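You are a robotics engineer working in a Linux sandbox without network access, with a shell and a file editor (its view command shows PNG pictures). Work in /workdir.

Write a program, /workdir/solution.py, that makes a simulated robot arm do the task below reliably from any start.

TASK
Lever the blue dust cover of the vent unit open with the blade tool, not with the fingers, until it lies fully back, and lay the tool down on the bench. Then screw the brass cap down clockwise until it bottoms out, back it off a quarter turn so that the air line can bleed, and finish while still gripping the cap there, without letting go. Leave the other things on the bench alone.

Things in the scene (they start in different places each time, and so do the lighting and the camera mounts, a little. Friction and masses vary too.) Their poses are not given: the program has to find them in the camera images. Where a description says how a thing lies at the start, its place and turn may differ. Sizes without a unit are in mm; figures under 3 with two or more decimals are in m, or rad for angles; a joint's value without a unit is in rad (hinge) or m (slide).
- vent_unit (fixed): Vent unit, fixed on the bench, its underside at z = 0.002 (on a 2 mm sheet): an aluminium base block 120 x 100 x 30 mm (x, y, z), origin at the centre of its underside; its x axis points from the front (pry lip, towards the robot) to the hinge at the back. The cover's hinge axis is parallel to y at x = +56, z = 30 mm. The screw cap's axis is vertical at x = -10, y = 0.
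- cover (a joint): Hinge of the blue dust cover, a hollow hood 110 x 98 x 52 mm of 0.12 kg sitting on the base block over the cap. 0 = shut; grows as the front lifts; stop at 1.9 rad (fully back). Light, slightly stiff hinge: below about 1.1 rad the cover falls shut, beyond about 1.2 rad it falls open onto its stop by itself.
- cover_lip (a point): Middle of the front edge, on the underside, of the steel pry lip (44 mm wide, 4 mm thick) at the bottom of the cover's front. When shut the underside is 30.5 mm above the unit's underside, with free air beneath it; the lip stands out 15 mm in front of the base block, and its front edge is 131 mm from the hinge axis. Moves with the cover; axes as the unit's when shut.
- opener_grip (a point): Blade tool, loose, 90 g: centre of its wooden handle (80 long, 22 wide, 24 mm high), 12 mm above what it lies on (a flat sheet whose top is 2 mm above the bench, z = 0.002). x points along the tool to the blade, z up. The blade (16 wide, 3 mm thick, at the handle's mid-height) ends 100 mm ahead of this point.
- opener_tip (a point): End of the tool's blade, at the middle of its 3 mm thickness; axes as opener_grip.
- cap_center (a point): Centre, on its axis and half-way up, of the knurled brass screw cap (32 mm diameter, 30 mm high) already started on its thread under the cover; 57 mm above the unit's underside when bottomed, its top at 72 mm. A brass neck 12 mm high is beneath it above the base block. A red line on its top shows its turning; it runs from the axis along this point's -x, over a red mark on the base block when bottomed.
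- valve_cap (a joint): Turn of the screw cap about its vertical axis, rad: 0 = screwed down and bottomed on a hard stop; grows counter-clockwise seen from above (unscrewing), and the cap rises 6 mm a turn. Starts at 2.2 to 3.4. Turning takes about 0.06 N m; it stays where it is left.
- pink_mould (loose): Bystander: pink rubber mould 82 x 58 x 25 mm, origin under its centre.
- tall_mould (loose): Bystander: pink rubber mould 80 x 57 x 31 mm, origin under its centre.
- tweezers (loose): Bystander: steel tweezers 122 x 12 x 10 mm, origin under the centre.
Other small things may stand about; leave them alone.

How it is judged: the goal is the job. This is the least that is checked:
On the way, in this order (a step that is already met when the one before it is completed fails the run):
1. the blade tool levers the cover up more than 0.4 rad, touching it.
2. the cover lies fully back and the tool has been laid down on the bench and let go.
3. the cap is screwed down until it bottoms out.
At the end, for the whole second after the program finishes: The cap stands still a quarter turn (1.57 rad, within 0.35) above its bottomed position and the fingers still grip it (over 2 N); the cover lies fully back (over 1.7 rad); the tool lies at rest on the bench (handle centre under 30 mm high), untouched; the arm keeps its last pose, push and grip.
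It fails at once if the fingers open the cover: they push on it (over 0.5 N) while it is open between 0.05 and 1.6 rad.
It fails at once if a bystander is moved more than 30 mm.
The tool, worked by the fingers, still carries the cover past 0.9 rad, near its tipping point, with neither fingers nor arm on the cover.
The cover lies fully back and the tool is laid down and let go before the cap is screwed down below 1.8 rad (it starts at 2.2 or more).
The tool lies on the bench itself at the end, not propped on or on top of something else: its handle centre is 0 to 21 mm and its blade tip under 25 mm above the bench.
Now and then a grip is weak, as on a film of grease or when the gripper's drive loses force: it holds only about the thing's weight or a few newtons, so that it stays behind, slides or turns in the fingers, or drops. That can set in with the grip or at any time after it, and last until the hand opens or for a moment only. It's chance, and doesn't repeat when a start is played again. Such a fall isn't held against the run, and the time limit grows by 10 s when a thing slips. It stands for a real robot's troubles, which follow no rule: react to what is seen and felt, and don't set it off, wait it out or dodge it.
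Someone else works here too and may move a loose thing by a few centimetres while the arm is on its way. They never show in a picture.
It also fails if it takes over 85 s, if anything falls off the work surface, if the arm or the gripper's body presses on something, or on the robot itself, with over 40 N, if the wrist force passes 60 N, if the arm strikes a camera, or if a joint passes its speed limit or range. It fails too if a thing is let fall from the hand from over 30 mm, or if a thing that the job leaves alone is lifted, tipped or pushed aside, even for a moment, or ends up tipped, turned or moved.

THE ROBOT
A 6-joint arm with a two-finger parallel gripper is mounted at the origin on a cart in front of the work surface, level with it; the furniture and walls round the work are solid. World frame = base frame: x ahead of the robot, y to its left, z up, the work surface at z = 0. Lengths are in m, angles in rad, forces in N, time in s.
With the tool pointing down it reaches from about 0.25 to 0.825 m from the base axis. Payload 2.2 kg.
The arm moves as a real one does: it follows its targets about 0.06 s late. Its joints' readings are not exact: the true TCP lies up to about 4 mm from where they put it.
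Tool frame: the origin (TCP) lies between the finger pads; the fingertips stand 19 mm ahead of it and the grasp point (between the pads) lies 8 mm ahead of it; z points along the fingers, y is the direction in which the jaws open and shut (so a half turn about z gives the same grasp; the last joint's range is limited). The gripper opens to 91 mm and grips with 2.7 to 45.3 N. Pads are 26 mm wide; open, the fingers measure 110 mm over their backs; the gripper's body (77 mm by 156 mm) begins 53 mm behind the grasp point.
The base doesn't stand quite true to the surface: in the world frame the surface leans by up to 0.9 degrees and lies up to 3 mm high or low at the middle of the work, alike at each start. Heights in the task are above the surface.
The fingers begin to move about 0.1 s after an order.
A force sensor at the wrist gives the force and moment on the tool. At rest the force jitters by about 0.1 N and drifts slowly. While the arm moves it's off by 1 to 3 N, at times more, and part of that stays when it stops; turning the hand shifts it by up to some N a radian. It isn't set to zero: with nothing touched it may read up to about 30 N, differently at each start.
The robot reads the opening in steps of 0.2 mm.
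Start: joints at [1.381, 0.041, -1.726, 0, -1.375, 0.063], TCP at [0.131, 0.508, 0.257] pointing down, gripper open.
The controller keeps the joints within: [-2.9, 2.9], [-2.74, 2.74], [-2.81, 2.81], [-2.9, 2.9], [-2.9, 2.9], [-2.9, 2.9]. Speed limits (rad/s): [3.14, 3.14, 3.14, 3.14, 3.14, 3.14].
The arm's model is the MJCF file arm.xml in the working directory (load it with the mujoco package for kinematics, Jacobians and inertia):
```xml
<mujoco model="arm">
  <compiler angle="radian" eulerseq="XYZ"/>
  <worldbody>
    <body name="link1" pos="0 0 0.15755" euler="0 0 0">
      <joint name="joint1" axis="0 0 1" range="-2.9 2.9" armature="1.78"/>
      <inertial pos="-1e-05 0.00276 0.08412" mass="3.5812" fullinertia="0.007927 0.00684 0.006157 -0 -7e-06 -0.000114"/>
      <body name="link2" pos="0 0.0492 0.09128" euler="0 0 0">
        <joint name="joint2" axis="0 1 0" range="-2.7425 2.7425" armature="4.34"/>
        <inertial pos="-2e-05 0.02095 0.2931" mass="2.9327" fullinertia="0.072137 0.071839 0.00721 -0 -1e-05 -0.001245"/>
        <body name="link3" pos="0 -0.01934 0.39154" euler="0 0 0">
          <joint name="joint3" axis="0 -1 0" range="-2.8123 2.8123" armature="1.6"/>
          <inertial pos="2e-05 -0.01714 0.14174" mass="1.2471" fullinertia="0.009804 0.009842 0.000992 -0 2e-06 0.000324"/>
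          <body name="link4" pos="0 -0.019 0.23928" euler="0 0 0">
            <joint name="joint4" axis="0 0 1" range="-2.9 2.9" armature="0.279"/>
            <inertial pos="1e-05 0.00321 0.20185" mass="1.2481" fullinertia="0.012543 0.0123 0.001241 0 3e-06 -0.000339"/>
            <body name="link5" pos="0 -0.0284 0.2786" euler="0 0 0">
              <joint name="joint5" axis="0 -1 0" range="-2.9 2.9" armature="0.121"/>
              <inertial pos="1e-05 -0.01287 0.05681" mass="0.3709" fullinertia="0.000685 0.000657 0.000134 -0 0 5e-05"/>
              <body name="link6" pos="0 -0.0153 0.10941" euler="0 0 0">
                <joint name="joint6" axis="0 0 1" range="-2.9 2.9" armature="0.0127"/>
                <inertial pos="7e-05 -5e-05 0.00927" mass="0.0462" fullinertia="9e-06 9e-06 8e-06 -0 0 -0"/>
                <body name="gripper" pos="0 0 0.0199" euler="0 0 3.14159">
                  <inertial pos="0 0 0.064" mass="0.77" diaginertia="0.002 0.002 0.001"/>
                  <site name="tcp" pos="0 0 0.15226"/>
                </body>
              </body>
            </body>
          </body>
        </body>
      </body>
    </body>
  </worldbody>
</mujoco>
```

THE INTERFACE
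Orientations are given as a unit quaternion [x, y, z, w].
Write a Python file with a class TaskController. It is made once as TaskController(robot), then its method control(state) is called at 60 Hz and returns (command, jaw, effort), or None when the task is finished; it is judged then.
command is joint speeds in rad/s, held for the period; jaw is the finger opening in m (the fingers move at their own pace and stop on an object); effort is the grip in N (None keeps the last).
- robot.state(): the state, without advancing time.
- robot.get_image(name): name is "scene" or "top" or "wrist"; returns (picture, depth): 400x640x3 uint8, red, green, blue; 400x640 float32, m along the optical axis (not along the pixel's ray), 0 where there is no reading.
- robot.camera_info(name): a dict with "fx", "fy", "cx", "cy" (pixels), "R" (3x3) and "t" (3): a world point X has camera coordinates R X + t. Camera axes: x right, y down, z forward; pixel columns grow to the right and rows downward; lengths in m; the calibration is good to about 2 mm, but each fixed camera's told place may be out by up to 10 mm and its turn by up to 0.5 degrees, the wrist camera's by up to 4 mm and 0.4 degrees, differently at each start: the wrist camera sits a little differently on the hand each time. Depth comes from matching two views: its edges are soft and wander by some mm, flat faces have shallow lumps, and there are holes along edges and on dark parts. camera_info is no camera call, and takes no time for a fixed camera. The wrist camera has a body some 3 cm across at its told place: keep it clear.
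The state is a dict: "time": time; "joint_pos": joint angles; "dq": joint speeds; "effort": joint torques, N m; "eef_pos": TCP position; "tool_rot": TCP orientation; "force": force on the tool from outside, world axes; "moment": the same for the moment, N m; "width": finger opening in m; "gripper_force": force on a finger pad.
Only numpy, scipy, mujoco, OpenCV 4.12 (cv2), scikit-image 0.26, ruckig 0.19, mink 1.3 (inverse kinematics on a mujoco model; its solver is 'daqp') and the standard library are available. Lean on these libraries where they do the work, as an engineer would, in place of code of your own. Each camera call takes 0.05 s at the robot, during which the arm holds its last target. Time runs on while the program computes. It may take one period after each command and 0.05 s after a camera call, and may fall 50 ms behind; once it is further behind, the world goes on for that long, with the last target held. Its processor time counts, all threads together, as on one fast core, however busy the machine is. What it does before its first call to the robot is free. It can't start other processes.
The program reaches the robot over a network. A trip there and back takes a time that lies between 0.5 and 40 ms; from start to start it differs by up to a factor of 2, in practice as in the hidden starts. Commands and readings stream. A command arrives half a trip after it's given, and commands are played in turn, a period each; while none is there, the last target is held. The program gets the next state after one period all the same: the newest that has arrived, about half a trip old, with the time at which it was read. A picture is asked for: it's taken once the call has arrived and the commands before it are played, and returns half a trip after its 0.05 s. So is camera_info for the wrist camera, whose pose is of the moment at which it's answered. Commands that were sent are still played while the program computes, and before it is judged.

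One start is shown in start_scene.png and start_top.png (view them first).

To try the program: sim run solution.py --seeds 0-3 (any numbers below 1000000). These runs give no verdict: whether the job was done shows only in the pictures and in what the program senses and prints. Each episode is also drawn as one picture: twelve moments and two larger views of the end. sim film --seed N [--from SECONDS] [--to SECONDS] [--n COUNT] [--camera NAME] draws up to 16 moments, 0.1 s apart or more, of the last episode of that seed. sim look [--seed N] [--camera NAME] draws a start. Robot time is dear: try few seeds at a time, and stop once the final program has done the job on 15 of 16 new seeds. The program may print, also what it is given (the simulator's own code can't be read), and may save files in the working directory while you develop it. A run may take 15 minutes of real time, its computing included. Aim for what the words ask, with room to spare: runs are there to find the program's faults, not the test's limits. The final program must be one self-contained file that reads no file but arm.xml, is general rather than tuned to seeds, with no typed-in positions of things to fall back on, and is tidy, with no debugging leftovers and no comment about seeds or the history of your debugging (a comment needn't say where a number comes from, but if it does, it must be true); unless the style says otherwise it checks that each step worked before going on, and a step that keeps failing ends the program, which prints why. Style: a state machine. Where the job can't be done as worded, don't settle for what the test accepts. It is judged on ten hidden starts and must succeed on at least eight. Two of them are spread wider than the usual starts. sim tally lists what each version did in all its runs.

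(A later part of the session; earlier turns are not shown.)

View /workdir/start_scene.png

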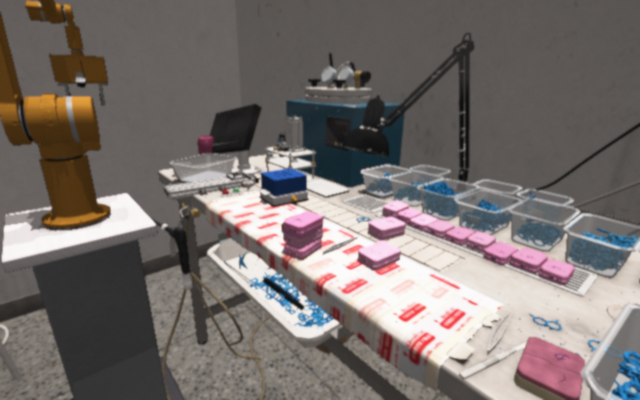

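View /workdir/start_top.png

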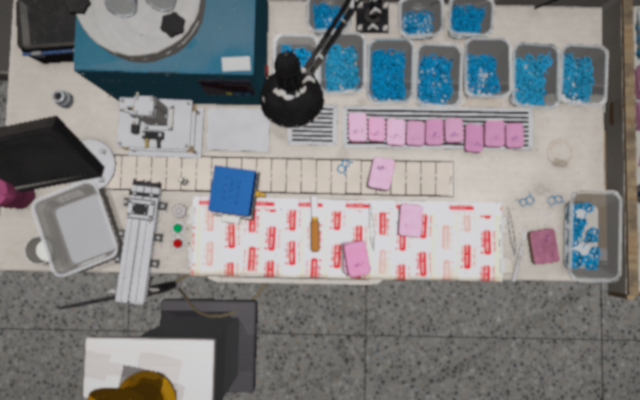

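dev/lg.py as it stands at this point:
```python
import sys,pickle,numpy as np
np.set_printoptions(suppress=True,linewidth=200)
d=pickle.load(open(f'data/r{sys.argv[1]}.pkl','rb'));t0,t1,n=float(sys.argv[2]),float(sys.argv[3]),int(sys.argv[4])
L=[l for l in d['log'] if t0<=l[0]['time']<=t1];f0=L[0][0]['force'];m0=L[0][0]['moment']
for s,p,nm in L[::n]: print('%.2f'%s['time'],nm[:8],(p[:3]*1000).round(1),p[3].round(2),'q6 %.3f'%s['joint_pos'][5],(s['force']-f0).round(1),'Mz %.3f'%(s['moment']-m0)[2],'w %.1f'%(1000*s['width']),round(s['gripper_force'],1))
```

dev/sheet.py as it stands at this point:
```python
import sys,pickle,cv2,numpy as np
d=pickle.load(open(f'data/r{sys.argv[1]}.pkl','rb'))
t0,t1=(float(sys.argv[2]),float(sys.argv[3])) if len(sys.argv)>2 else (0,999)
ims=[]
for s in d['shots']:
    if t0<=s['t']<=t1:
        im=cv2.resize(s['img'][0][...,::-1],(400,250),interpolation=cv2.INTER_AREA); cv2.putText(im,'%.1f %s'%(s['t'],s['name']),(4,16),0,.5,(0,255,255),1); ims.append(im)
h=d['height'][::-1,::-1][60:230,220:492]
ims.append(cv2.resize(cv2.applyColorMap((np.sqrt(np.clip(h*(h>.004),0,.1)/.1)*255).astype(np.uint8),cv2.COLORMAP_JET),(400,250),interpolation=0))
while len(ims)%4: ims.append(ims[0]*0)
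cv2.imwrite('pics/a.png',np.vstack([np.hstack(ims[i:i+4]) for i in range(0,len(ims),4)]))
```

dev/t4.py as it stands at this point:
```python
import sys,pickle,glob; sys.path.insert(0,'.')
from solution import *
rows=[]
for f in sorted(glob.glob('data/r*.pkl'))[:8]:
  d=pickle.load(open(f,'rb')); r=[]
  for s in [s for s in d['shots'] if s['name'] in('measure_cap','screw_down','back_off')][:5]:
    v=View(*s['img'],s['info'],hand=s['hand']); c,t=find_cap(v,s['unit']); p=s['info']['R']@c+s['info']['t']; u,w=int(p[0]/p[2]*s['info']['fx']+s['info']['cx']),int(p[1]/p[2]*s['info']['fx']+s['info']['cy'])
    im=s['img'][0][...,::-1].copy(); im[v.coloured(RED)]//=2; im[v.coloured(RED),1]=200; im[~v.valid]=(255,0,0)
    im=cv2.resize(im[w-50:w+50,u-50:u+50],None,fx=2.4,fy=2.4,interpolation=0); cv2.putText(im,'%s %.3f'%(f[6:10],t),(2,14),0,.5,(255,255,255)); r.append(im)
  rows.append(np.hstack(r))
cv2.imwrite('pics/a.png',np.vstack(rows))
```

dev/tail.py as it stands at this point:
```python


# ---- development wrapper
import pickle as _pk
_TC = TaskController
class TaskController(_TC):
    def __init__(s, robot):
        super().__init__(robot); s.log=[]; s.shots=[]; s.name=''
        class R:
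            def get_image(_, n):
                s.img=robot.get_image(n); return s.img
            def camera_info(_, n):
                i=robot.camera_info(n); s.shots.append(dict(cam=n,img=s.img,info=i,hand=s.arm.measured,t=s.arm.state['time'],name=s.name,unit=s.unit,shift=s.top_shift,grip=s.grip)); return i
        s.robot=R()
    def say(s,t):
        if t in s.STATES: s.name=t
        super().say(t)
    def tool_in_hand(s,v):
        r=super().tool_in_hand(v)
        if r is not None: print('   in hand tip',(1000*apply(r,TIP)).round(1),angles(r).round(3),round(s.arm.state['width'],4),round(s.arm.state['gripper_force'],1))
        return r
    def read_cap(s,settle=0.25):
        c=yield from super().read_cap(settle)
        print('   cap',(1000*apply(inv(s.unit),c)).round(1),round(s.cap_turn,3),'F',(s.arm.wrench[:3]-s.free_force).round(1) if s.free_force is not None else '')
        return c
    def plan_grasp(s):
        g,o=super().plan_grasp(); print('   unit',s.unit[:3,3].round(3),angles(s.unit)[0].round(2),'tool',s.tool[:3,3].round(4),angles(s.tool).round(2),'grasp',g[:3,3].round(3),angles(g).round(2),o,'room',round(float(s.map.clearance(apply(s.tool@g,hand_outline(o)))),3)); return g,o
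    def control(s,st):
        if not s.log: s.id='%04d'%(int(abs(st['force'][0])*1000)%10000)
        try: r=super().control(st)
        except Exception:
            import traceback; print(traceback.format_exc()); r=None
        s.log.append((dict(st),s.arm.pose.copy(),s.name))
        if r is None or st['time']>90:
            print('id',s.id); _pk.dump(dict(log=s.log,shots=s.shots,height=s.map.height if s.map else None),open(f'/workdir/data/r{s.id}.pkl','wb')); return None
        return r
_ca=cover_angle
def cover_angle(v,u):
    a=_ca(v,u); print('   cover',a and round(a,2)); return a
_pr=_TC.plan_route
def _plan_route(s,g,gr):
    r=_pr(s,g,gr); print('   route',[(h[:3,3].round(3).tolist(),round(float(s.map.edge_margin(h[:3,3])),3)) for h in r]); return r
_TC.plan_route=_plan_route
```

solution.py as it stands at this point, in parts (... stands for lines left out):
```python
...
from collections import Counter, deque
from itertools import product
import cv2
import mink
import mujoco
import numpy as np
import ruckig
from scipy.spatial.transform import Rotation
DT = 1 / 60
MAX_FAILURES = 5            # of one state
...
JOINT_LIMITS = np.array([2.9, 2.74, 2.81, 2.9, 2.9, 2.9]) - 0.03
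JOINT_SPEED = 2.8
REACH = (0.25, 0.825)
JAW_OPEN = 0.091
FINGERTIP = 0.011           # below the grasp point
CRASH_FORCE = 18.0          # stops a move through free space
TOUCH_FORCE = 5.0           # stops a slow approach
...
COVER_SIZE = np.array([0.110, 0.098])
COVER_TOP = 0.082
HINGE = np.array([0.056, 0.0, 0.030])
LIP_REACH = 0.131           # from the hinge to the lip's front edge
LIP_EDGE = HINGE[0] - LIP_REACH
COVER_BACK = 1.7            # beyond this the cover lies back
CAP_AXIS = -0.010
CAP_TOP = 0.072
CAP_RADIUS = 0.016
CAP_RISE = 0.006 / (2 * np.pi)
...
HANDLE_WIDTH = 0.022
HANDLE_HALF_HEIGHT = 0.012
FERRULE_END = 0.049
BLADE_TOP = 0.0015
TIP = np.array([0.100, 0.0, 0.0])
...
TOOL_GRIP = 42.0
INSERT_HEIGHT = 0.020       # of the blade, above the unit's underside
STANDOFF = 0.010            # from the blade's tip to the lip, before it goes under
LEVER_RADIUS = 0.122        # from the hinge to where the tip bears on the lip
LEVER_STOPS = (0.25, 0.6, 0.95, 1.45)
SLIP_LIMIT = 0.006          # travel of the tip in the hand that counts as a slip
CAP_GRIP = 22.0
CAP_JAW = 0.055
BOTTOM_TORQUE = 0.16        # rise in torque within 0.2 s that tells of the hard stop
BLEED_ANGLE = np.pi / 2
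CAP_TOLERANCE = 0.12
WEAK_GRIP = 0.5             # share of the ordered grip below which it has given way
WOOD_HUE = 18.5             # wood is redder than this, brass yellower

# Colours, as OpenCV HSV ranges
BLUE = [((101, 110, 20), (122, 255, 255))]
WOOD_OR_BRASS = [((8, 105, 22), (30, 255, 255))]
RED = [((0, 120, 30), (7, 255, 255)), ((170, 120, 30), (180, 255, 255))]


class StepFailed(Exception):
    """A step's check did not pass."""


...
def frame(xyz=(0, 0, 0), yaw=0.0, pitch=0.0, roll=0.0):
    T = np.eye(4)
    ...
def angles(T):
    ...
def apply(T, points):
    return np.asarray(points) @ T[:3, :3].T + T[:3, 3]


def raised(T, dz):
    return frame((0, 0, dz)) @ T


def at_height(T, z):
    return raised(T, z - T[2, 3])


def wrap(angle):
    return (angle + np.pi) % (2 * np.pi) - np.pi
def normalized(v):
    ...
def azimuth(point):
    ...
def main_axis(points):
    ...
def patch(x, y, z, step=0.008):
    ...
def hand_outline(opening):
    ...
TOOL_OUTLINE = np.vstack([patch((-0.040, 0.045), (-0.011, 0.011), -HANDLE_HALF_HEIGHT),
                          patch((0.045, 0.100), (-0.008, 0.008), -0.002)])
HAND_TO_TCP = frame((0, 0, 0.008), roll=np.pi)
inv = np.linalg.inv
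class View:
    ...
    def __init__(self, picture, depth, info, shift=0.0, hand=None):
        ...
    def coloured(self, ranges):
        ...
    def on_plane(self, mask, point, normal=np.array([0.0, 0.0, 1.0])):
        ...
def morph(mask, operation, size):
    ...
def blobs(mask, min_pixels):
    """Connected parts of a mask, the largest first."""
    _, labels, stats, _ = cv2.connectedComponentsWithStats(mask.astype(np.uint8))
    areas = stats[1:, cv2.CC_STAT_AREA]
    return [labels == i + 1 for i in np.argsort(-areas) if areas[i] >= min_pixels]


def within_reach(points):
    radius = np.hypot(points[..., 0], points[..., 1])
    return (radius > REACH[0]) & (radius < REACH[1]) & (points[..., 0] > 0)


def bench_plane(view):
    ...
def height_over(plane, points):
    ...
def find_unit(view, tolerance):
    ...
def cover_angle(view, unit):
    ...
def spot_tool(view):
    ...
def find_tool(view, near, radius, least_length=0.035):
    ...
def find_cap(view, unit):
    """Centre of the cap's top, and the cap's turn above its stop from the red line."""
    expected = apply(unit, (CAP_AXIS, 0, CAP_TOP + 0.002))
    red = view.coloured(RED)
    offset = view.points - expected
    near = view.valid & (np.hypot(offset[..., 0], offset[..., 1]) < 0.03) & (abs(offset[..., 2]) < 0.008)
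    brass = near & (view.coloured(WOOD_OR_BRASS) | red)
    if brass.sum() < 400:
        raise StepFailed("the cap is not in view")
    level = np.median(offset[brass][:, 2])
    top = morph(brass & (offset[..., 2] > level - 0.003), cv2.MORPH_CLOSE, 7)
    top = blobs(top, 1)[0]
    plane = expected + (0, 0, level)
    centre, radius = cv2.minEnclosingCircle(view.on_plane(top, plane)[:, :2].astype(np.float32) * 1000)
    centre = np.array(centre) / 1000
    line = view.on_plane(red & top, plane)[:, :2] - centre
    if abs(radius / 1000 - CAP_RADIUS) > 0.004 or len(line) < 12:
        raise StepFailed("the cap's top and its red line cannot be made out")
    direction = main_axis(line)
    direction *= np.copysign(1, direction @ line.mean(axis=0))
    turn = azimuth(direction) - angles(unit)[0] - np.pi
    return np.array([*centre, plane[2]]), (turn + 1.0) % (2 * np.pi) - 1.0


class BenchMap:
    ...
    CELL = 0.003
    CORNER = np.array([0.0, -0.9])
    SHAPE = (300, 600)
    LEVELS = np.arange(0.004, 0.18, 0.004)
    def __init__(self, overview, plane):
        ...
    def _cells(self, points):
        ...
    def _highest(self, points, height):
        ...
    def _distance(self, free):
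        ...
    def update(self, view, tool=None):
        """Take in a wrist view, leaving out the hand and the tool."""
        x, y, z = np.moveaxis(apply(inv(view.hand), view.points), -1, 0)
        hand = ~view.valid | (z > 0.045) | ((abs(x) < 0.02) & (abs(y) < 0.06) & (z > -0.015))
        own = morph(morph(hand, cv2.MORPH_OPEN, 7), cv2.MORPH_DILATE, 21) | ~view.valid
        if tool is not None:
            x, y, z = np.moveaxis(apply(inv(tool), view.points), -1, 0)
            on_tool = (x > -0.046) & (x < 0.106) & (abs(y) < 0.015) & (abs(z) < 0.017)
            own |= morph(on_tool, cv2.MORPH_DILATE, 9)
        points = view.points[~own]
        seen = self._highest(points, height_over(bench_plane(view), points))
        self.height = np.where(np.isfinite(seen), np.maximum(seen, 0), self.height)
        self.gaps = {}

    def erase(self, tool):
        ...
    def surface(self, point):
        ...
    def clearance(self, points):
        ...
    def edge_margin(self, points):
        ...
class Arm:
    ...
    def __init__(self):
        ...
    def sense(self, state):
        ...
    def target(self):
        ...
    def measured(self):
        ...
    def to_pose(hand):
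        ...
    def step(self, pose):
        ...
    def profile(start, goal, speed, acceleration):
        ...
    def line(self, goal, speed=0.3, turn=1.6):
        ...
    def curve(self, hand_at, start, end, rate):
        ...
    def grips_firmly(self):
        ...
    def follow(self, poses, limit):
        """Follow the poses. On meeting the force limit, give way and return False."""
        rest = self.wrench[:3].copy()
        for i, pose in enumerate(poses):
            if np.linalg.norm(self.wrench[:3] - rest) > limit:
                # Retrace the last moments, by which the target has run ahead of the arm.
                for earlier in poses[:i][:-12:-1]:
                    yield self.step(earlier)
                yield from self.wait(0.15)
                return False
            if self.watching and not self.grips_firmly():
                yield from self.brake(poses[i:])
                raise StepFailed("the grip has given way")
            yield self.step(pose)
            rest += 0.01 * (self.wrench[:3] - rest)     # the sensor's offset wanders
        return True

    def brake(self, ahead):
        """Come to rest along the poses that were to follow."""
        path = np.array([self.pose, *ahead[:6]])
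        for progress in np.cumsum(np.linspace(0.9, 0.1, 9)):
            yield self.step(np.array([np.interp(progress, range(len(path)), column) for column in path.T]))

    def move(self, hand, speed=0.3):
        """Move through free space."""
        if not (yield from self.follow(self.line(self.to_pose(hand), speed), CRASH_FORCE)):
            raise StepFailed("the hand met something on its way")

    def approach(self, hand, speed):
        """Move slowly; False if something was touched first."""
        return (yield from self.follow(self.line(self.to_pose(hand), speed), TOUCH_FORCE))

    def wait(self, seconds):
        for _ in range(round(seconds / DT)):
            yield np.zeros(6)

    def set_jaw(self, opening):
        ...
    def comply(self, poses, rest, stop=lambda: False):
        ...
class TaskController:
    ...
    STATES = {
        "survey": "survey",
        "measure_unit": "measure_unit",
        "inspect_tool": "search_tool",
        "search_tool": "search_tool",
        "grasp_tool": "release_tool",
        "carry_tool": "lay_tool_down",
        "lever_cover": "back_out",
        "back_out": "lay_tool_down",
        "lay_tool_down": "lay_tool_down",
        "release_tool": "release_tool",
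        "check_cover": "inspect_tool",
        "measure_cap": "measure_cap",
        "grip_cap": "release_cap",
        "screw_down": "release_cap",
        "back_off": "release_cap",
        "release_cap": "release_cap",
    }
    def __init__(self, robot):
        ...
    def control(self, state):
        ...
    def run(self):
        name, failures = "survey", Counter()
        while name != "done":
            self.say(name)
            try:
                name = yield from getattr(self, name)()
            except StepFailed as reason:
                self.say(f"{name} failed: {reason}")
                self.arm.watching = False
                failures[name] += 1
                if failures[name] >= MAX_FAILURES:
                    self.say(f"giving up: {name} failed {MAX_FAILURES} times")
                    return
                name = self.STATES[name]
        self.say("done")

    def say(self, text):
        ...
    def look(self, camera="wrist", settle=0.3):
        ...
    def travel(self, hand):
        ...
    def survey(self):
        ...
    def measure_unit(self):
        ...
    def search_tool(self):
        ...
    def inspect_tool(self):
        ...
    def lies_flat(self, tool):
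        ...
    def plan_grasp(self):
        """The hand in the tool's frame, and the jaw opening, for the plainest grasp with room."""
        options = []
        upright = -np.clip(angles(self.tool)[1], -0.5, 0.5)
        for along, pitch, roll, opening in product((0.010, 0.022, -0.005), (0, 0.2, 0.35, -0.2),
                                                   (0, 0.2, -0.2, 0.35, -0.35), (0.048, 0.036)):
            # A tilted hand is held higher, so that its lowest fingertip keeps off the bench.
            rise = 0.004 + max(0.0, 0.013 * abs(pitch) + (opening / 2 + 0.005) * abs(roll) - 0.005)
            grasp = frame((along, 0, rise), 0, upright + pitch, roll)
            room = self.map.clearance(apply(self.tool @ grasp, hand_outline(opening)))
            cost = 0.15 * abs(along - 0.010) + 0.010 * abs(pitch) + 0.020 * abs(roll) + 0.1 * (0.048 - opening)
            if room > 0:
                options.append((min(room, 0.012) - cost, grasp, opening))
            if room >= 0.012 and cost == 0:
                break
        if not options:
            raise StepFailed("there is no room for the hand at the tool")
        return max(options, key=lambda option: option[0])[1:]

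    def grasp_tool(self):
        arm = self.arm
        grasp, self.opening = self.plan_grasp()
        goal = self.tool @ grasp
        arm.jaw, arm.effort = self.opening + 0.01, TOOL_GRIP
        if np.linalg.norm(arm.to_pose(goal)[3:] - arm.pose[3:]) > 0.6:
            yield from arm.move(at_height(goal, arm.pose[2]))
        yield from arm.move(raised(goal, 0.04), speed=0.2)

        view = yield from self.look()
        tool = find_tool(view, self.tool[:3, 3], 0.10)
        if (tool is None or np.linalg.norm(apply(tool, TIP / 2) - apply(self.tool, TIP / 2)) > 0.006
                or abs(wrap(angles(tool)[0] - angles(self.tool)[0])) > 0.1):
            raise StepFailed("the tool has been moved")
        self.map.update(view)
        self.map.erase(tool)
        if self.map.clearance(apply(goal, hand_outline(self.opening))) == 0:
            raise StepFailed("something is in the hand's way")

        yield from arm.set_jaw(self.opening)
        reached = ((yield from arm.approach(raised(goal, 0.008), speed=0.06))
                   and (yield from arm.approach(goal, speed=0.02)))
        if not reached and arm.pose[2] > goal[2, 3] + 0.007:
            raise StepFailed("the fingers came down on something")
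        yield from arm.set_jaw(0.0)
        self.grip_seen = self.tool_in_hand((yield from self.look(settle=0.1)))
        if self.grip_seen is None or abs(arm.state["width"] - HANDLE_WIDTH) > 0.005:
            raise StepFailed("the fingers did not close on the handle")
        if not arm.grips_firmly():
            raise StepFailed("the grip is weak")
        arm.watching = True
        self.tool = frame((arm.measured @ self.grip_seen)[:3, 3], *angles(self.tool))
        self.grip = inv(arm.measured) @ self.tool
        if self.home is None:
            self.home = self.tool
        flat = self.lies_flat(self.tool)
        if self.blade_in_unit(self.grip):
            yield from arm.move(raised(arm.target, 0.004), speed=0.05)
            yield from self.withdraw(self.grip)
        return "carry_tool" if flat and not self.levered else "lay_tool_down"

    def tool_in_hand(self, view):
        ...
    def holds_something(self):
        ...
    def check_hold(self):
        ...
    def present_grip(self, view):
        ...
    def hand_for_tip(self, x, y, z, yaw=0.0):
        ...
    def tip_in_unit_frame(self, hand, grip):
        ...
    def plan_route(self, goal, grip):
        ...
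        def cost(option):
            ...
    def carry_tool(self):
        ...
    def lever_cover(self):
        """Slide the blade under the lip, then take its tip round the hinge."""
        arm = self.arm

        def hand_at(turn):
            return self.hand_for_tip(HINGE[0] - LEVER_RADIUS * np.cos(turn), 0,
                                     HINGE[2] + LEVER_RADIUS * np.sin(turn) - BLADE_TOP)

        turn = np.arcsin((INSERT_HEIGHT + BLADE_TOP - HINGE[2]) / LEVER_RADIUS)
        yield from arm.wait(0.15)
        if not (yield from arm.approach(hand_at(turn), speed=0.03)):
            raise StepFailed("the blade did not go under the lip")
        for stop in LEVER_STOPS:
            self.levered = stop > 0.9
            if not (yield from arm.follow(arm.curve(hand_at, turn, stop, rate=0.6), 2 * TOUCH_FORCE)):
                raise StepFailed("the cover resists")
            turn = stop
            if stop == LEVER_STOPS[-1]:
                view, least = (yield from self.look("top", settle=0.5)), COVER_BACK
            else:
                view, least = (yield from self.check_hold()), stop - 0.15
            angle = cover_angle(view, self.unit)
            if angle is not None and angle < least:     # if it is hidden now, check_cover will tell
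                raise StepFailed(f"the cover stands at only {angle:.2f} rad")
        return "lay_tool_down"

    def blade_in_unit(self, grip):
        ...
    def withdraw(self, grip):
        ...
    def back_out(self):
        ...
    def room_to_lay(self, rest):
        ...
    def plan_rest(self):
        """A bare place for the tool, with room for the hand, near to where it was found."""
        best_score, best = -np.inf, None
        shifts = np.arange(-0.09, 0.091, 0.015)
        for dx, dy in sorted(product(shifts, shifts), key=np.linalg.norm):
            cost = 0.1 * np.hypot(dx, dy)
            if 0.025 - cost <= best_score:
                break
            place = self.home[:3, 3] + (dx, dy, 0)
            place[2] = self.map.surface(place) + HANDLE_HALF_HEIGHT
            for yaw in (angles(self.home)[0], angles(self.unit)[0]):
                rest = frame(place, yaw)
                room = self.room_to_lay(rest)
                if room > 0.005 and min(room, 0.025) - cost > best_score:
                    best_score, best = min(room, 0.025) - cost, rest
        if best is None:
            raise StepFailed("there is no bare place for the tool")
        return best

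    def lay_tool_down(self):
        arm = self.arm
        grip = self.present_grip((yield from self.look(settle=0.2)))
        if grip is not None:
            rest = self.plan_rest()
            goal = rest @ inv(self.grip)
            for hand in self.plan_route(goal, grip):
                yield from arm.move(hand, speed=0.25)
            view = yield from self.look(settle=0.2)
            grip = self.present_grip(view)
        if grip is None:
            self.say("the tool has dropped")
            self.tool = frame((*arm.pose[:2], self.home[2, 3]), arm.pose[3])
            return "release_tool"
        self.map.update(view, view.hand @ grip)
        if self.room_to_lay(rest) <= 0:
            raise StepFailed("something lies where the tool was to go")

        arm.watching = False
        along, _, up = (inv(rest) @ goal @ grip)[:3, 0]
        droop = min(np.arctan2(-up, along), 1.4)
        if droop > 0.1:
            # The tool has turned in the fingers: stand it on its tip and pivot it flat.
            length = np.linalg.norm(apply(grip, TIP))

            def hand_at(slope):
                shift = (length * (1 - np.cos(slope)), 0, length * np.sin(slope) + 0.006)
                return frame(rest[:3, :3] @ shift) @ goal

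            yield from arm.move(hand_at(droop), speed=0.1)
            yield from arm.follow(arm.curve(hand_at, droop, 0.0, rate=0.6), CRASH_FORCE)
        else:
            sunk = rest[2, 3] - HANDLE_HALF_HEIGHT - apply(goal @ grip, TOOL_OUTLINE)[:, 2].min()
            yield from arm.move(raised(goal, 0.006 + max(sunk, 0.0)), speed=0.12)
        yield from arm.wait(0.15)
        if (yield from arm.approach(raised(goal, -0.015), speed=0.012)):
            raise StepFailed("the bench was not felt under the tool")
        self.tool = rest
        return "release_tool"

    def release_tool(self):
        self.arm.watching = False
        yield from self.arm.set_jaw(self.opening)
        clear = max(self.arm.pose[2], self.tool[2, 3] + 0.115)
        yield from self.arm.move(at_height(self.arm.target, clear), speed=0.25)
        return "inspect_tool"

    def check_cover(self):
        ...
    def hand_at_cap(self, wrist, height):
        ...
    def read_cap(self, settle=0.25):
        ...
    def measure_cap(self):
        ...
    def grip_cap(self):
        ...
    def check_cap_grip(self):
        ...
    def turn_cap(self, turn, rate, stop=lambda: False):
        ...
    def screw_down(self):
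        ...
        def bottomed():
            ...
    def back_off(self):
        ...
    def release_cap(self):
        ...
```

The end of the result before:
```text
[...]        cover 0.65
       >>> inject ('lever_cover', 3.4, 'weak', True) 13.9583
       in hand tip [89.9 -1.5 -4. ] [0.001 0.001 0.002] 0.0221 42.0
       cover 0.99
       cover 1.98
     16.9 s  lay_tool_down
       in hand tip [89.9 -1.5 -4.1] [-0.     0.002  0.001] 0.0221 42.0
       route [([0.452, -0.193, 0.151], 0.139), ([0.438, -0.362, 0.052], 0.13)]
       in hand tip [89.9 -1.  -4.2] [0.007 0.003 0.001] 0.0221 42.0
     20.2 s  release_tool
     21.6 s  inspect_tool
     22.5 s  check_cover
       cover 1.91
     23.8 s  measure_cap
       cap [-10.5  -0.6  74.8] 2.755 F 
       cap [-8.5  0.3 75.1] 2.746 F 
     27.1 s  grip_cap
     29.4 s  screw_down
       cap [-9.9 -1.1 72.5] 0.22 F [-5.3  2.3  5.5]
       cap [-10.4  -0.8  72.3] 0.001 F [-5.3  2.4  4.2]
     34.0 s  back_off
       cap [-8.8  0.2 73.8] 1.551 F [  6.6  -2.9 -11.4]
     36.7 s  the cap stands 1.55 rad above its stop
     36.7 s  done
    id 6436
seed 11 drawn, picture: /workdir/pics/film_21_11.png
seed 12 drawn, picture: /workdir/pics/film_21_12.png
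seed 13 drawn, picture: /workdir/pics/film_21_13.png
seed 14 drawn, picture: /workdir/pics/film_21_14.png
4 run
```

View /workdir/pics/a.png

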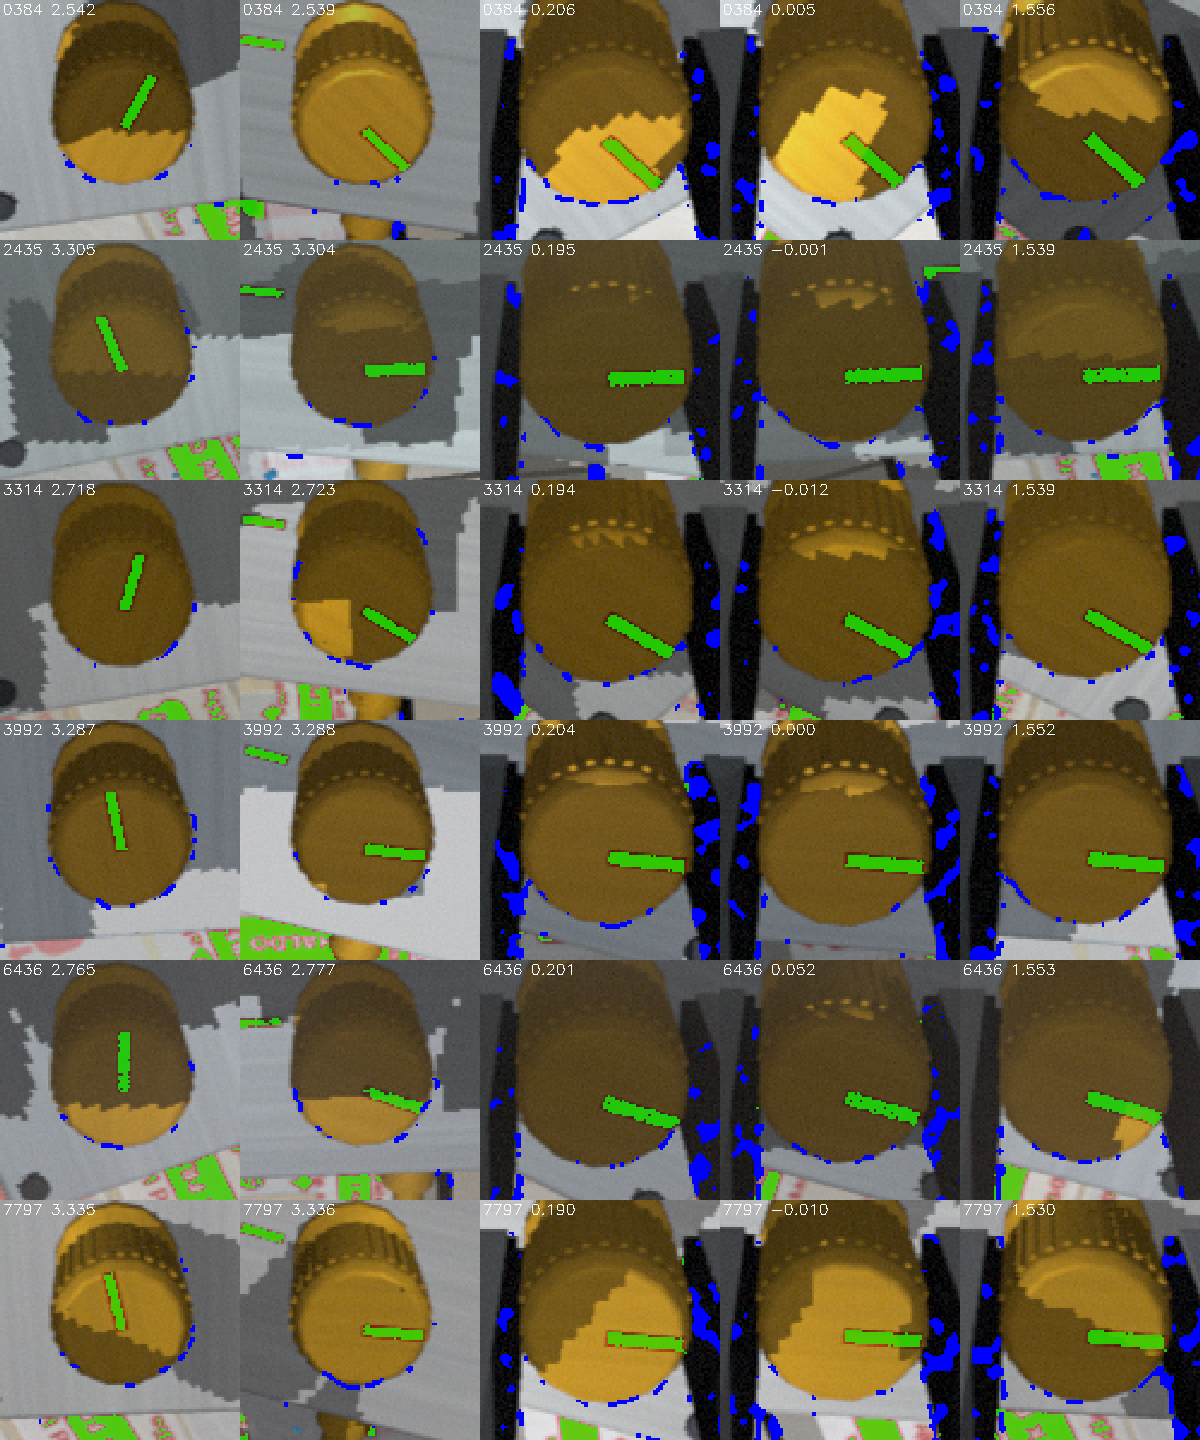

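```bash
cd /workdir; wc -l solution.py; python dev/lg.py 7797 18.2 24 5; python dev/sheet.py 7797 11 26; sim film --seed 11 --from 18.5 --to 24 --n 12 --camera wrist
```

View /workdir/pics/a.png

```text
1002 solution.py
18.20 lay_tool [ 493.  -429.3   67. ] -0.12 q6 -0.683 [0. 0. 0.] Mz 0.000 w 22.1 42.0
18.28 lay_tool [ 494.9 -429.5   59.5] -0.12 q6 -0.684 [-0.2  0.  -1. ] Mz 0.000 w 22.1 42.0
18.37 lay_tool [ 495.8 -429.6   56. ] -0.12 q6 -0.684 [ 0.3  0.1 -1.2] Mz -0.007 w 22.1 42.0
18.45 lay_tool [ 495.9 -429.6   55.8] -0.12 q6 -0.684 [-0.2  0.2 -1.6] Mz -0.006 w 22.1 42.0
18.53 lay_tool [ 495.8 -429.6   55.5] -0.12 q6 -0.684 [ 0.2  0.1 -0.3] Mz -0.001 w 22.1 42.0
18.62 lay_tool [ 495.2 -429.5   54.1] -0.12 q6 -0.684 [-0.1  0.4 -0.6] Mz 0.009 w 22.1 42.0
18.70 lay_tool [ 494.2 -429.4   51.3] -0.12 q6 -0.686 [ 0.2  0.1 -0.6] Mz 0.004 w 22.1 42.0
18.78 lay_tool [ 492.9 -429.2   47.2] -0.12 q6 -0.687 [-0.   0.5 -0. ] Mz -0.008 w 22.1 42.0
18.87 lay_tool [ 491.7 -429.1   42.7] -0.12 q6 -0.690 [ 0.8 -0.2  0.4] Mz -0.004 w 22.1 42.0
18.95 lay_tool [ 490.7 -429.    38.1] -0.12 q6 -0.692 [-0.   0.2 -0.2] Mz -0.004 w 22.1 42.0
19.03 lay_tool [ 490.  -428.9   33.5] -0.12 q6 -0.695 [-0.1  0.3 -0. ] Mz 0.014 w 22.1 42.0
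19.12 lay_tool [ 489.4 -428.8   28.9] -0.12 q6 -0.697 [-0.3  0.6  0.1] Mz 0.009 w 22.1 42.0
19.20 lay_tool [ 489.2 -428.8   24.8] -0.12 q6 -0.698 [-0.1  0.4  0.4] Mz 0.006 w 22.1 42.0
19.28 lay_tool [ 489.1 -428.8   22.1] -0.12 q6 -0.700 [ 0.1  0.5 -0.1] Mz 0.002 w 22.1 42.0
19.37 lay_tool [ 489.1 -428.8   20.9] -0.12 q6 -0.700 [-0.3  0.3  0.8] Mz 0.015 w 22.1 42.0
19.45 lay_tool [ 489.1 -428.8   20.7] -0.12 q6 -0.701 [-0.4  0.5  0.9] Mz 0.014 w 22.1 42.0
19.53 lay_tool [ 489.1 -428.8   20.7] -0.12 q6 -0.701 [-0.   0.5  1.2] Mz 0.014 w 22.1 42.0
19.62 lay_tool [ 489.1 -428.8   20.7] -0.12 q6 -0.701 [-0.1  0.5  1.1] Mz 0.009 w 22.1 42.0
19.70 lay_tool [ 489.1 -428.8   20. ] -0.12 q6 -0.701 [-0.1  0.5  0.9] Mz 0.012 w 22.1 42.0
19.78 lay_tool [ 489.1 -428.8   19. ] -0.12 q6 -0.701 [-0.1  0.2  1.3] Mz 0.009 w 22.1 42.0
19.87 lay_tool [ 489.1 -428.8   18. ] -0.12 q6 -0.701 [-0.2  0.3  1.2] Mz 0.011 w 22.1 42.0
19.95 lay_tool [ 489.1 -428.8   17. ] -0.12 q6 -0.702 [-0.5  0.2  2.8] Mz 0.019 w 22.1 42.0
20.03 lay_tool [ 489.1 -428.8   16. ] -0.12 q6 -0.702 [-0.8  0.4  3.5] Mz 0.035 w 22.1 42.0
20.12 lay_tool [ 489.1 -428.8   15. ] -0.12 q6 -0.702 [-0.4  1.5  5.1] Mz 0.037 w 22.3 42.0
20.20 lay_tool [ 489.1 -428.8   14. ] -0.12 q6 -0.702 [0.1 1.5 5.4] Mz 0.019 w 22.8 42.0
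20.28 lay_tool [ 489.1 -428.8   13. ] -0.12 q6 -0.703 [-0.   1.6  5.5] Mz 0.008 w 23.6 42.0
20.37 lay_tool [ 489.1 -428.8   12. ] -0.12 q6 -0.703 [0.1 1.6 5.2] Mz 0.003 w 24.3 42.0
20.45 lay_tool [ 489.1 -428.8   11. ] -0.12 q6 -0.703 [0.9 1.7 6.6] Mz -0.020 w 24.9 42.0
20.53 lay_tool [ 489.1 -428.8   10. ] -0.12 q6 -0.704 [0.8 2.  7. ] Mz -0.036 w 25.1 42.0
20.62 lay_tool [ 489.1 -428.8    9. ] -0.12 q6 -0.704 [0.7 1.9 6.9] Mz -0.020 w 25.2 42.0
20.70 lay_tool [ 489.1 -428.8    9.8] -0.12 q6 -0.704 [-0.9  2.  13.3] Mz 0.020 w 25.2 42.0
20.78 lay_tool [ 489.1 -428.8   10.8] -0.12 q6 -0.704 [-0.9  2.2 13.4] Mz 0.023 w 25.2 42.0
20.87 lay_tool [ 489.1 -428.8   11. ] -0.12 q6 -0.704 [-0.9  2.3 13.1] Mz 0.023 w 25.2 42.0
20.95 lay_tool [ 489.1 -428.8   11. ] -0.12 q6 -0.704 [-1.   2.2 13.2] Mz 0.034 w 25.2 42.0
21.03 release_ [ 489.1 -428.8   11. ] -0.12 q6 -0.704 [-1.   0.2 14.9] Mz 0.020 w 24.1 40.6
21.12 release_ [ 489.1 -428.8   11. ] -0.12 q6 -0.704 [-2.3 11.9 16.5] Mz 0.071 w 26.6 7.6
21.20 release_ [ 489.1 -428.8   11. ] -0.12 q6 -0.704 [-1.4 24.6 36.6] Mz 0.106 w 34.2 18.1
21.28 release_ [ 489.1 -428.8   11. ] -0.12 q6 -0.704 [-4.7 35.4 42.3] Mz 0.131 w 43.0 20.8
21.37 release_ [ 489.1 -428.8   11. ] -0.12 q6 -0.704 [-8.1 35.7 42.1] Mz 0.142 w 46.8 20.9
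21.45 release_ [ 489.1 -428.8   11. ] -0.12 q6 -0.704 [-8.8 36.  42.8] Mz 0.138 w 47.3 21.1
21.53 release_ [ 489.1 -428.8   11. ] -0.12 q6 -0.704 [-8.8 35.9 42.7] Mz 0.149 w 47.5 21.1
21.62 release_ [ 489.1 -428.8   11.4] -0.12 q6 -0.704 [-8.8 35.9 42.5] Mz 0.147 w 47.5 21.1
21.70 release_ [ 489.1 -428.8   15.5] -0.12 q6 -0.704 [-6.5 33.5 35.3] Mz 0.113 w 47.5 17.5
21.78 release_ [ 489.1 -428.8   15.5] -0.12 q6 -0.704 [-0.2  0.2 -0.5] Mz -0.015 w 47.9 0.0
21.87 release_ [ 489.1 -428.8   11.4] -0.12 q6 -0.704 [0.3 4.1 7.9] Mz 0.003 w 47.9 3.8
21.95 release_ [ 489.1 -428.8   11. ] -0.12 q6 -0.704 [-0.4  7.1 19.8] Mz 0.009 w 47.9 9.7
22.03 release_ [ 489.1 -428.8   11. ] -0.12 q6 -0.704 [-0.5  7.1 19.6] Mz 0.024 w 47.9 9.7
22.12 release_ [ 489.1 -428.8   11. ] -0.12 q6 -0.704 [-0.6  7.  19.9] Mz 0.022 w 47.9 9.7
22.20 release_ [ 489.1 -428.8   11. ] -0.12 q6 -0.704 [-0.5  6.9 20. ] Mz 0.017 w 47.9 9.7
22.28 release_ [ 489.1 -428.8   11. ] -0.12 q6 -0.704 [-0.7  6.7 19.8] Mz 0.021 w 47.9 9.7
22.37 release_ [ 489.1 -428.8   11. ] -0.12 q6 -0.704 [-0.6  6.7 19.7] Mz 0.018 w 47.9 9.7
22.45 release_ [ 489.1 -428.8   11.8] -0.12 q6 -0.704 [-0.4  6.7 19.8] Mz 0.014 w 47.9 9.7
22.53 release_ [ 489.1 -428.8   17.1] -0.12 q6 -0.704 [-0.6  6.8 19.6] Mz 0.008 w 47.9 9.7
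22.62 release_ [ 489.1 -428.8   26.2] -0.12 q6 -0.704 [-0.  -0.6 -0.7] Mz -0.006 w 47.9 0.0
22.70 release_ [ 489.1 -428.8   15.5] -0.12 q6 -0.702 [ 0.9 -0.6  1.9] Mz -0.002 w 48.1 0.0
22.78 release_ [ 489.1 -428.8   11.4] -0.12 q6 -0.702 [-0.   0.2 -0.2] Mz -0.005 w 48.1 0.0
22.87 release_ [ 489.1 -428.8   11.4] -0.12 q6 -0.702 [-2.   3.2 17.7] Mz 0.021 w 47.9 9.2
22.95 release_ [ 489.1 -428.8   11.4] -0.12 q6 -0.702 [-2.2  3.  14.5] Mz 0.017 w 47.9 7.0
23.03 release_ [ 489.1 -428.8   11.4] -0.12 q6 -0.702 [-2.1  2.7 14.9] Mz 0.018 w 47.9 7.2
23.12 release_ [ 489.1 -428.8   11.4] -0.12 q6 -0.702 [-2.2  2.8 14.7] Mz 0.016 w 47.9 7.2
23.20 release_ [ 489.1 -428.8   11.4] -0.12 q6 -0.702 [-2.3  2.8 14.7] Mz 0.013 w 47.9 7.2
23.28 release_ [ 489.1 -428.8   11.6] -0.12 q6 -0.702 [-2.1  2.9 14.6] Mz 0.016 w 47.9 7.2
23.37 release_ [ 489.1 -428.8   14.6] -0.12 q6 -0.702 [-2.3  2.8 14.7] Mz 0.018 w 47.9 7.2
23.45 release_ [ 489.1 -428.8   23.9] -0.12 q6 -0.702 [ 0.6 -0.1 -0.8] Mz -0.003 w 47.9 0.0
23.53 release_ [ 489.1 -428.8   40.1] -0.12 q6 -0.700 [ 0.3  0.8 -1.3] Mz 0.005 w 48.1 0.0
23.62 release_ [ 489.1 -428.8   60.4] -0.12 q6 -0.695 [-0.4  0.7 -0.5] Mz 0.005 w 48.1 0.0
23.70 release_ [ 489.1 -428.8   81.2] -0.12 q6 -0.689 [-0.3  0.8  0.1] Mz -0.019 w 48.1 0.0
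23.78 release_ [ 489.1 -428.8  100.7] -0.12 q6 -0.684 [0.2 0.6 0.6] Mz -0.011 w 48.1 0.0
23.87 release_ [ 489.1 -428.8  114.9] -0.12 q6 -0.678 [-0.   0.7  1.4] Mz -0.000 w 48.1 0.0
23.95 release_ [ 489.1 -428.8  122.1] -0.12 q6 -0.674 [0.3 0.5 1.1] Mz -0.013 w 48.1 0.0
picture: /workdir/pics/part_0_11.png
```

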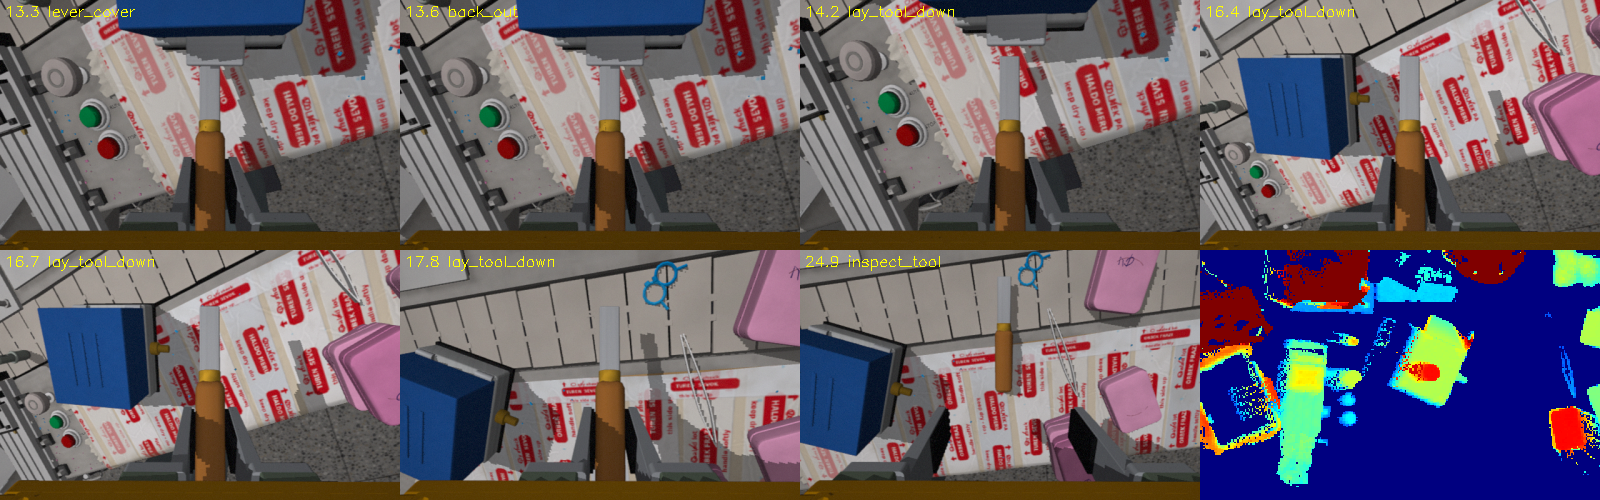

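```bash
cd /workdir; cat > dev/ed2.py <<'E'
s=open('solution.py').read()
def rep(a,b,n=1):
    global s
    assert s.count(a)==n,(s.count(a),a); s=s.replace(a,b)
rep("WOOD_OR_BRASS = [((8, 105, 22)","WOOD_OR_BRASS = [((8, 90, 22)")
rep("RED = [((0, 120, 30), (7, 255, 255)), ((170, 120, 30), (180, 255, 255))]","RED = [((0, 85, 25), (7, 255, 255)), ((168, 85, 25), (180, 255, 255))]")
rep("""    top = morph(brass & (offset[..., 2] > level - 0.003), cv2.MORPH_CLOSE, 7)
    top = blobs(top, 1)[0]
    plane = expected + (0, 0, level)
    centre, radius = cv2.minEnclosingCircle(view.on_plane(top, plane)[:, :2].astype(np.float32) * 1000)
    centre = np.array(centre) / 1000
    line = view.on_plane(red & top, plane)[:, :2] - centre
    if abs(radius / 1000 - CAP_RADIUS) > 0.004 or len(line) < 12:
        raise StepFailed("the cap's top and its red line cannot be made out")
""","""    top = morph(brass & (offset[..., 2] > level - 0.003), cv2.MORPH_CLOSE, 5)
    top = largest_blob(morph(top, cv2.MORPH_OPEN, 9))
    line = largest_blob(red & top)
    if line.sum() < 20:
        raise StepFailed("the cap's red line cannot be made out")
    plane = expected + (0, 0, level)
    centre, radius = cv2.minEnclosingCircle(view.on_plane(top, plane)[:, :2].astype(np.float32) * 1000)
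    if abs(radius / 1000 - CAP_RADIUS) > 0.004:
        raise StepFailed("what is seen is not the cap's size")
    centre = np.array(centre) / 1000
    line = view.on_plane(line, plane)[:, :2] - centre
""")
rep('''def within_reach(points):''','''def largest_blob(mask):
    return next(blobs(mask, 1), mask)


def within_reach(points):''')
rep("return [labels == i + 1 for i in np.argsort(-areas) if areas[i] >= min_pixels]","return (labels == i + 1 for i in np.argsort(-areas) if areas[i] >= min_pixels)")
rep("own |= morph(on_tool, cv2.MORPH_DILATE, 9)","own |= morph(on_tool, cv2.MORPH_DILATE, 25)")
rep("abs(roll) - 0.005)","abs(roll) - 0.003)")
rep("shifts = np.arange(-0.09, 0.091, 0.015)","shifts = np.arange(-0.075, 0.076, 0.015)")
# approach and leave along the fingers
rep("yield from arm.move(raised(goal, 0.04), speed=0.2)","yield from arm.move(backed_off(goal, 0.04), speed=0.2)")
rep("arm.approach(raised(goal, 0.008), speed=0.06)","arm.approach(backed_off(goal, 0.008), speed=0.06)")
rep('''def at_height(T, z):''','''def backed_off(hand, distance):
    """A hand frame drawn back along its fingers."""
    return hand @ frame((0, 0, distance))


def at_height(T, z):''')
rep('''    def move(self, hand, speed=0.3):
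        """Move through free space."""
        if not (yield from self.follow(self.line(self.to_pose(hand), speed), CRASH_FORCE)):''','''    def move(self, hand, speed=0.3, limit=CRASH_FORCE):
        """Move through free space."""
        if not (yield from self.follow(self.line(self.to_pose(hand), speed), limit)):''')
rep('''    def approach(self, hand, speed):
        """Move slowly; False if something was touched first."""
        return (yield from self.follow(self.line(self.to_pose(hand), speed), TOUCH_FORCE))''','''    def approach(self, hand, speed, limit=TOUCH_FORCE):
        """Move slowly; False if something was touched first."""
        return (yield from self.follow(self.line(self.to_pose(hand), speed), limit))''')
rep("rest += 0.01 * (self.wrench[:3] - rest)     # the sensor's offset wanders","rest += 0.004 * (self.wrench[:3] - rest)    # the sensor's offset wanders")
rep('''        if (yield from arm.approach(raised(goal, -0.015), speed=0.012)):
            raise StepFailed("the bench was not felt under the tool")
''','''        if (yield from arm.approach(raised(goal, -0.015), speed=0.012, limit=0.7 * TOUCH_FORCE)):
            raise StepFailed("the bench was not felt under the tool")
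        if arm.pose[2] < goal[2, 3]:    # the tool gave way in the grip: leave the fingers room to open
            yield from arm.move(goal, speed=0.03, limit=2 * CRASH_FORCE)
''')
rep('''        self.arm.watching = False
        yield from self.arm.set_jaw(self.opening)
        clear = max(self.arm.pose[2], self.tool[2, 3] + 0.115)
        yield from self.arm.move(at_height(self.arm.target, clear), speed=0.25)
''','''        arm = self.arm
        arm.watching = False
        yield from arm.set_jaw(self.opening)
        # Leaving the bench changes the force too, so the limit is wider.
        yield from arm.move(backed_off(arm.target, 0.025), speed=0.15, limit=2 * CRASH_FORCE)
''')
open('solution.py','w').write(s)
E
python dev/ed2.py
sed -i "s/s.shots.append(dict(cam=n,img=s.img,/s.shots.append(dict(cam=n,img=(s.img[0],s.img[1].astype(np.float32)),/; s/_pk.dump(dict(log=s.log,shots=s.shots,/_pk.dump(dict(log=s.log,shots=s.shots[:30],/" dev/tail.py
rm data/r2435.pkl; python dev/t4.py; cat > dev/t5.py <<'E'
import sys,pickle,glob; sys.path.insert(0,'.')
from solution import *
for f in glob.glob('data/r*.pkl'):
  d=pickle.load(open(f,'rb'))
  o=[]
  for s in d['shots'][2:8]:
    if s['cam']!='wrist': continue
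    v=View(*s['img'],s['info'],hand=s['hand']); h=height_over(bench_plane(v),v.points)
    m=v.valid&(abs(h)<.003)&(v.hsv[...,0]>8)&(v.hsv[...,0]<30)
    o.append(int((morph(m&(v.hsv[...,1]>70),cv2.MORPH_OPEN,5)).sum()))
    m=morph(m&(v.hsv[...,1]>30),cv2.MORPH_OPEN,5); o.append(np.percentile(v.hsv[m][:,1],95) if m.any() else 0)
  print(f,np.array(o))
E
python dev/t5.py; sed -n 20,90p solution.py
```

View /workdir/pics/a.png

```text
data/r0384.pkl [  0.  47.   0.  51. 454.  92.   0.  49.   0.  50.   0.  47.]
data/r6436.pkl [ 0. 49.  0. 49.  0. 50.  0. 49.  0. 49.  0. 49.]
data/r3314.pkl [ 0. 55.  0. 56.  0. 60.  0. 56.  0. 56.  0. 56.]
data/r7797.pkl [ 0. 46.  0. 47.  0. 47.  0. 47.  0. 47.  0. 47.]
data/r3992.pkl [ 0.   40.    0.   38.75  0.   40.    0.   39.    0.   38.1   0.   38.  ]

DT = 1 / 60
MAX_FAILURES = 5            # of one state

# Robot
JOINT_LIMITS = np.array([2.9, 2.74, 2.81, 2.9, 2.9, 2.9]) - 0.03
JOINT_SPEED = 2.8
REACH = (0.25, 0.825)
JAW_OPEN = 0.091
FINGERTIP = 0.011           # below the grasp point
CRASH_FORCE = 18.0          # stops a move through free space
TOUCH_FORCE = 5.0           # stops a slow approach

# Vent unit, in its own frame
COVER_SIZE = np.array([0.110, 0.098])
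COVER_TOP = 0.082
HINGE = np.array([0.056, 0.0, 0.030])
LIP_REACH = 0.131           # from the hinge to the lip's front edge
LIP_EDGE = HINGE[0] - LIP_REACH
COVER_BACK = 1.7            # beyond this the cover lies back
CAP_AXIS = -0.010
CAP_TOP = 0.072
CAP_RADIUS = 0.016
CAP_RISE = 0.006 / (2 * np.pi)

# Tool, in its own frame
HANDLE_WIDTH = 0.022
HANDLE_HALF_HEIGHT = 0.012
FERRULE_END = 0.049
BLADE_TOP = 0.0015
TIP = np.array([0.100, 0.0, 0.0])

# How the job is done
TOOL_GRIP = 42.0
INSERT_HEIGHT = 0.020       # of the blade, above the unit's underside
STANDOFF = 0.010            # from the blade's tip to the lip, before it goes under
LEVER_RADIUS = 0.122        # from the hinge to where the tip bears on the lip
LEVER_STOPS = (0.25, 0.6, 0.95, 1.45)
SLIP_LIMIT = 0.006          # travel of the tip in the hand that counts as a slip
CAP_GRIP = 22.0
CAP_JAW = 0.055
BOTTOM_TORQUE = 0.16        # rise in torque within 0.2 s that tells of the hard stop
BLEED_ANGLE = np.pi / 2
CAP_TOLERANCE = 0.12
WEAK_GRIP = 0.5             # share of the ordered grip below which it has given way
WOOD_HUE = 18.5             # wood is redder than this, brass yellower

# Colours, as OpenCV HSV ranges
BLUE = [((101, 110, 20), (122, 255, 255))]
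WOOD_OR_BRASS = [((8, 90, 22), (30, 255, 255))]
RED = [((0, 85, 25), (7, 255, 255)), ((168, 85, 25), (180, 255, 255))]


class StepFailed(Exception):
    """A step's check did not pass."""


# ---------------------------------------------------------------- geometry

def frame(xyz=(0, 0, 0), yaw=0.0, pitch=0.0, roll=0.0):
    T = np.eye(4)
    T[:3, :3] = Rotation.from_euler("ZYX", [yaw, pitch, roll]).as_matrix()
    T[:3, 3] = xyz
    return T


def angles(T):
    """Yaw, pitch and roll of a frame."""
    return Rotation.from_matrix(T[:3, :3]).as_euler("ZYX")
```

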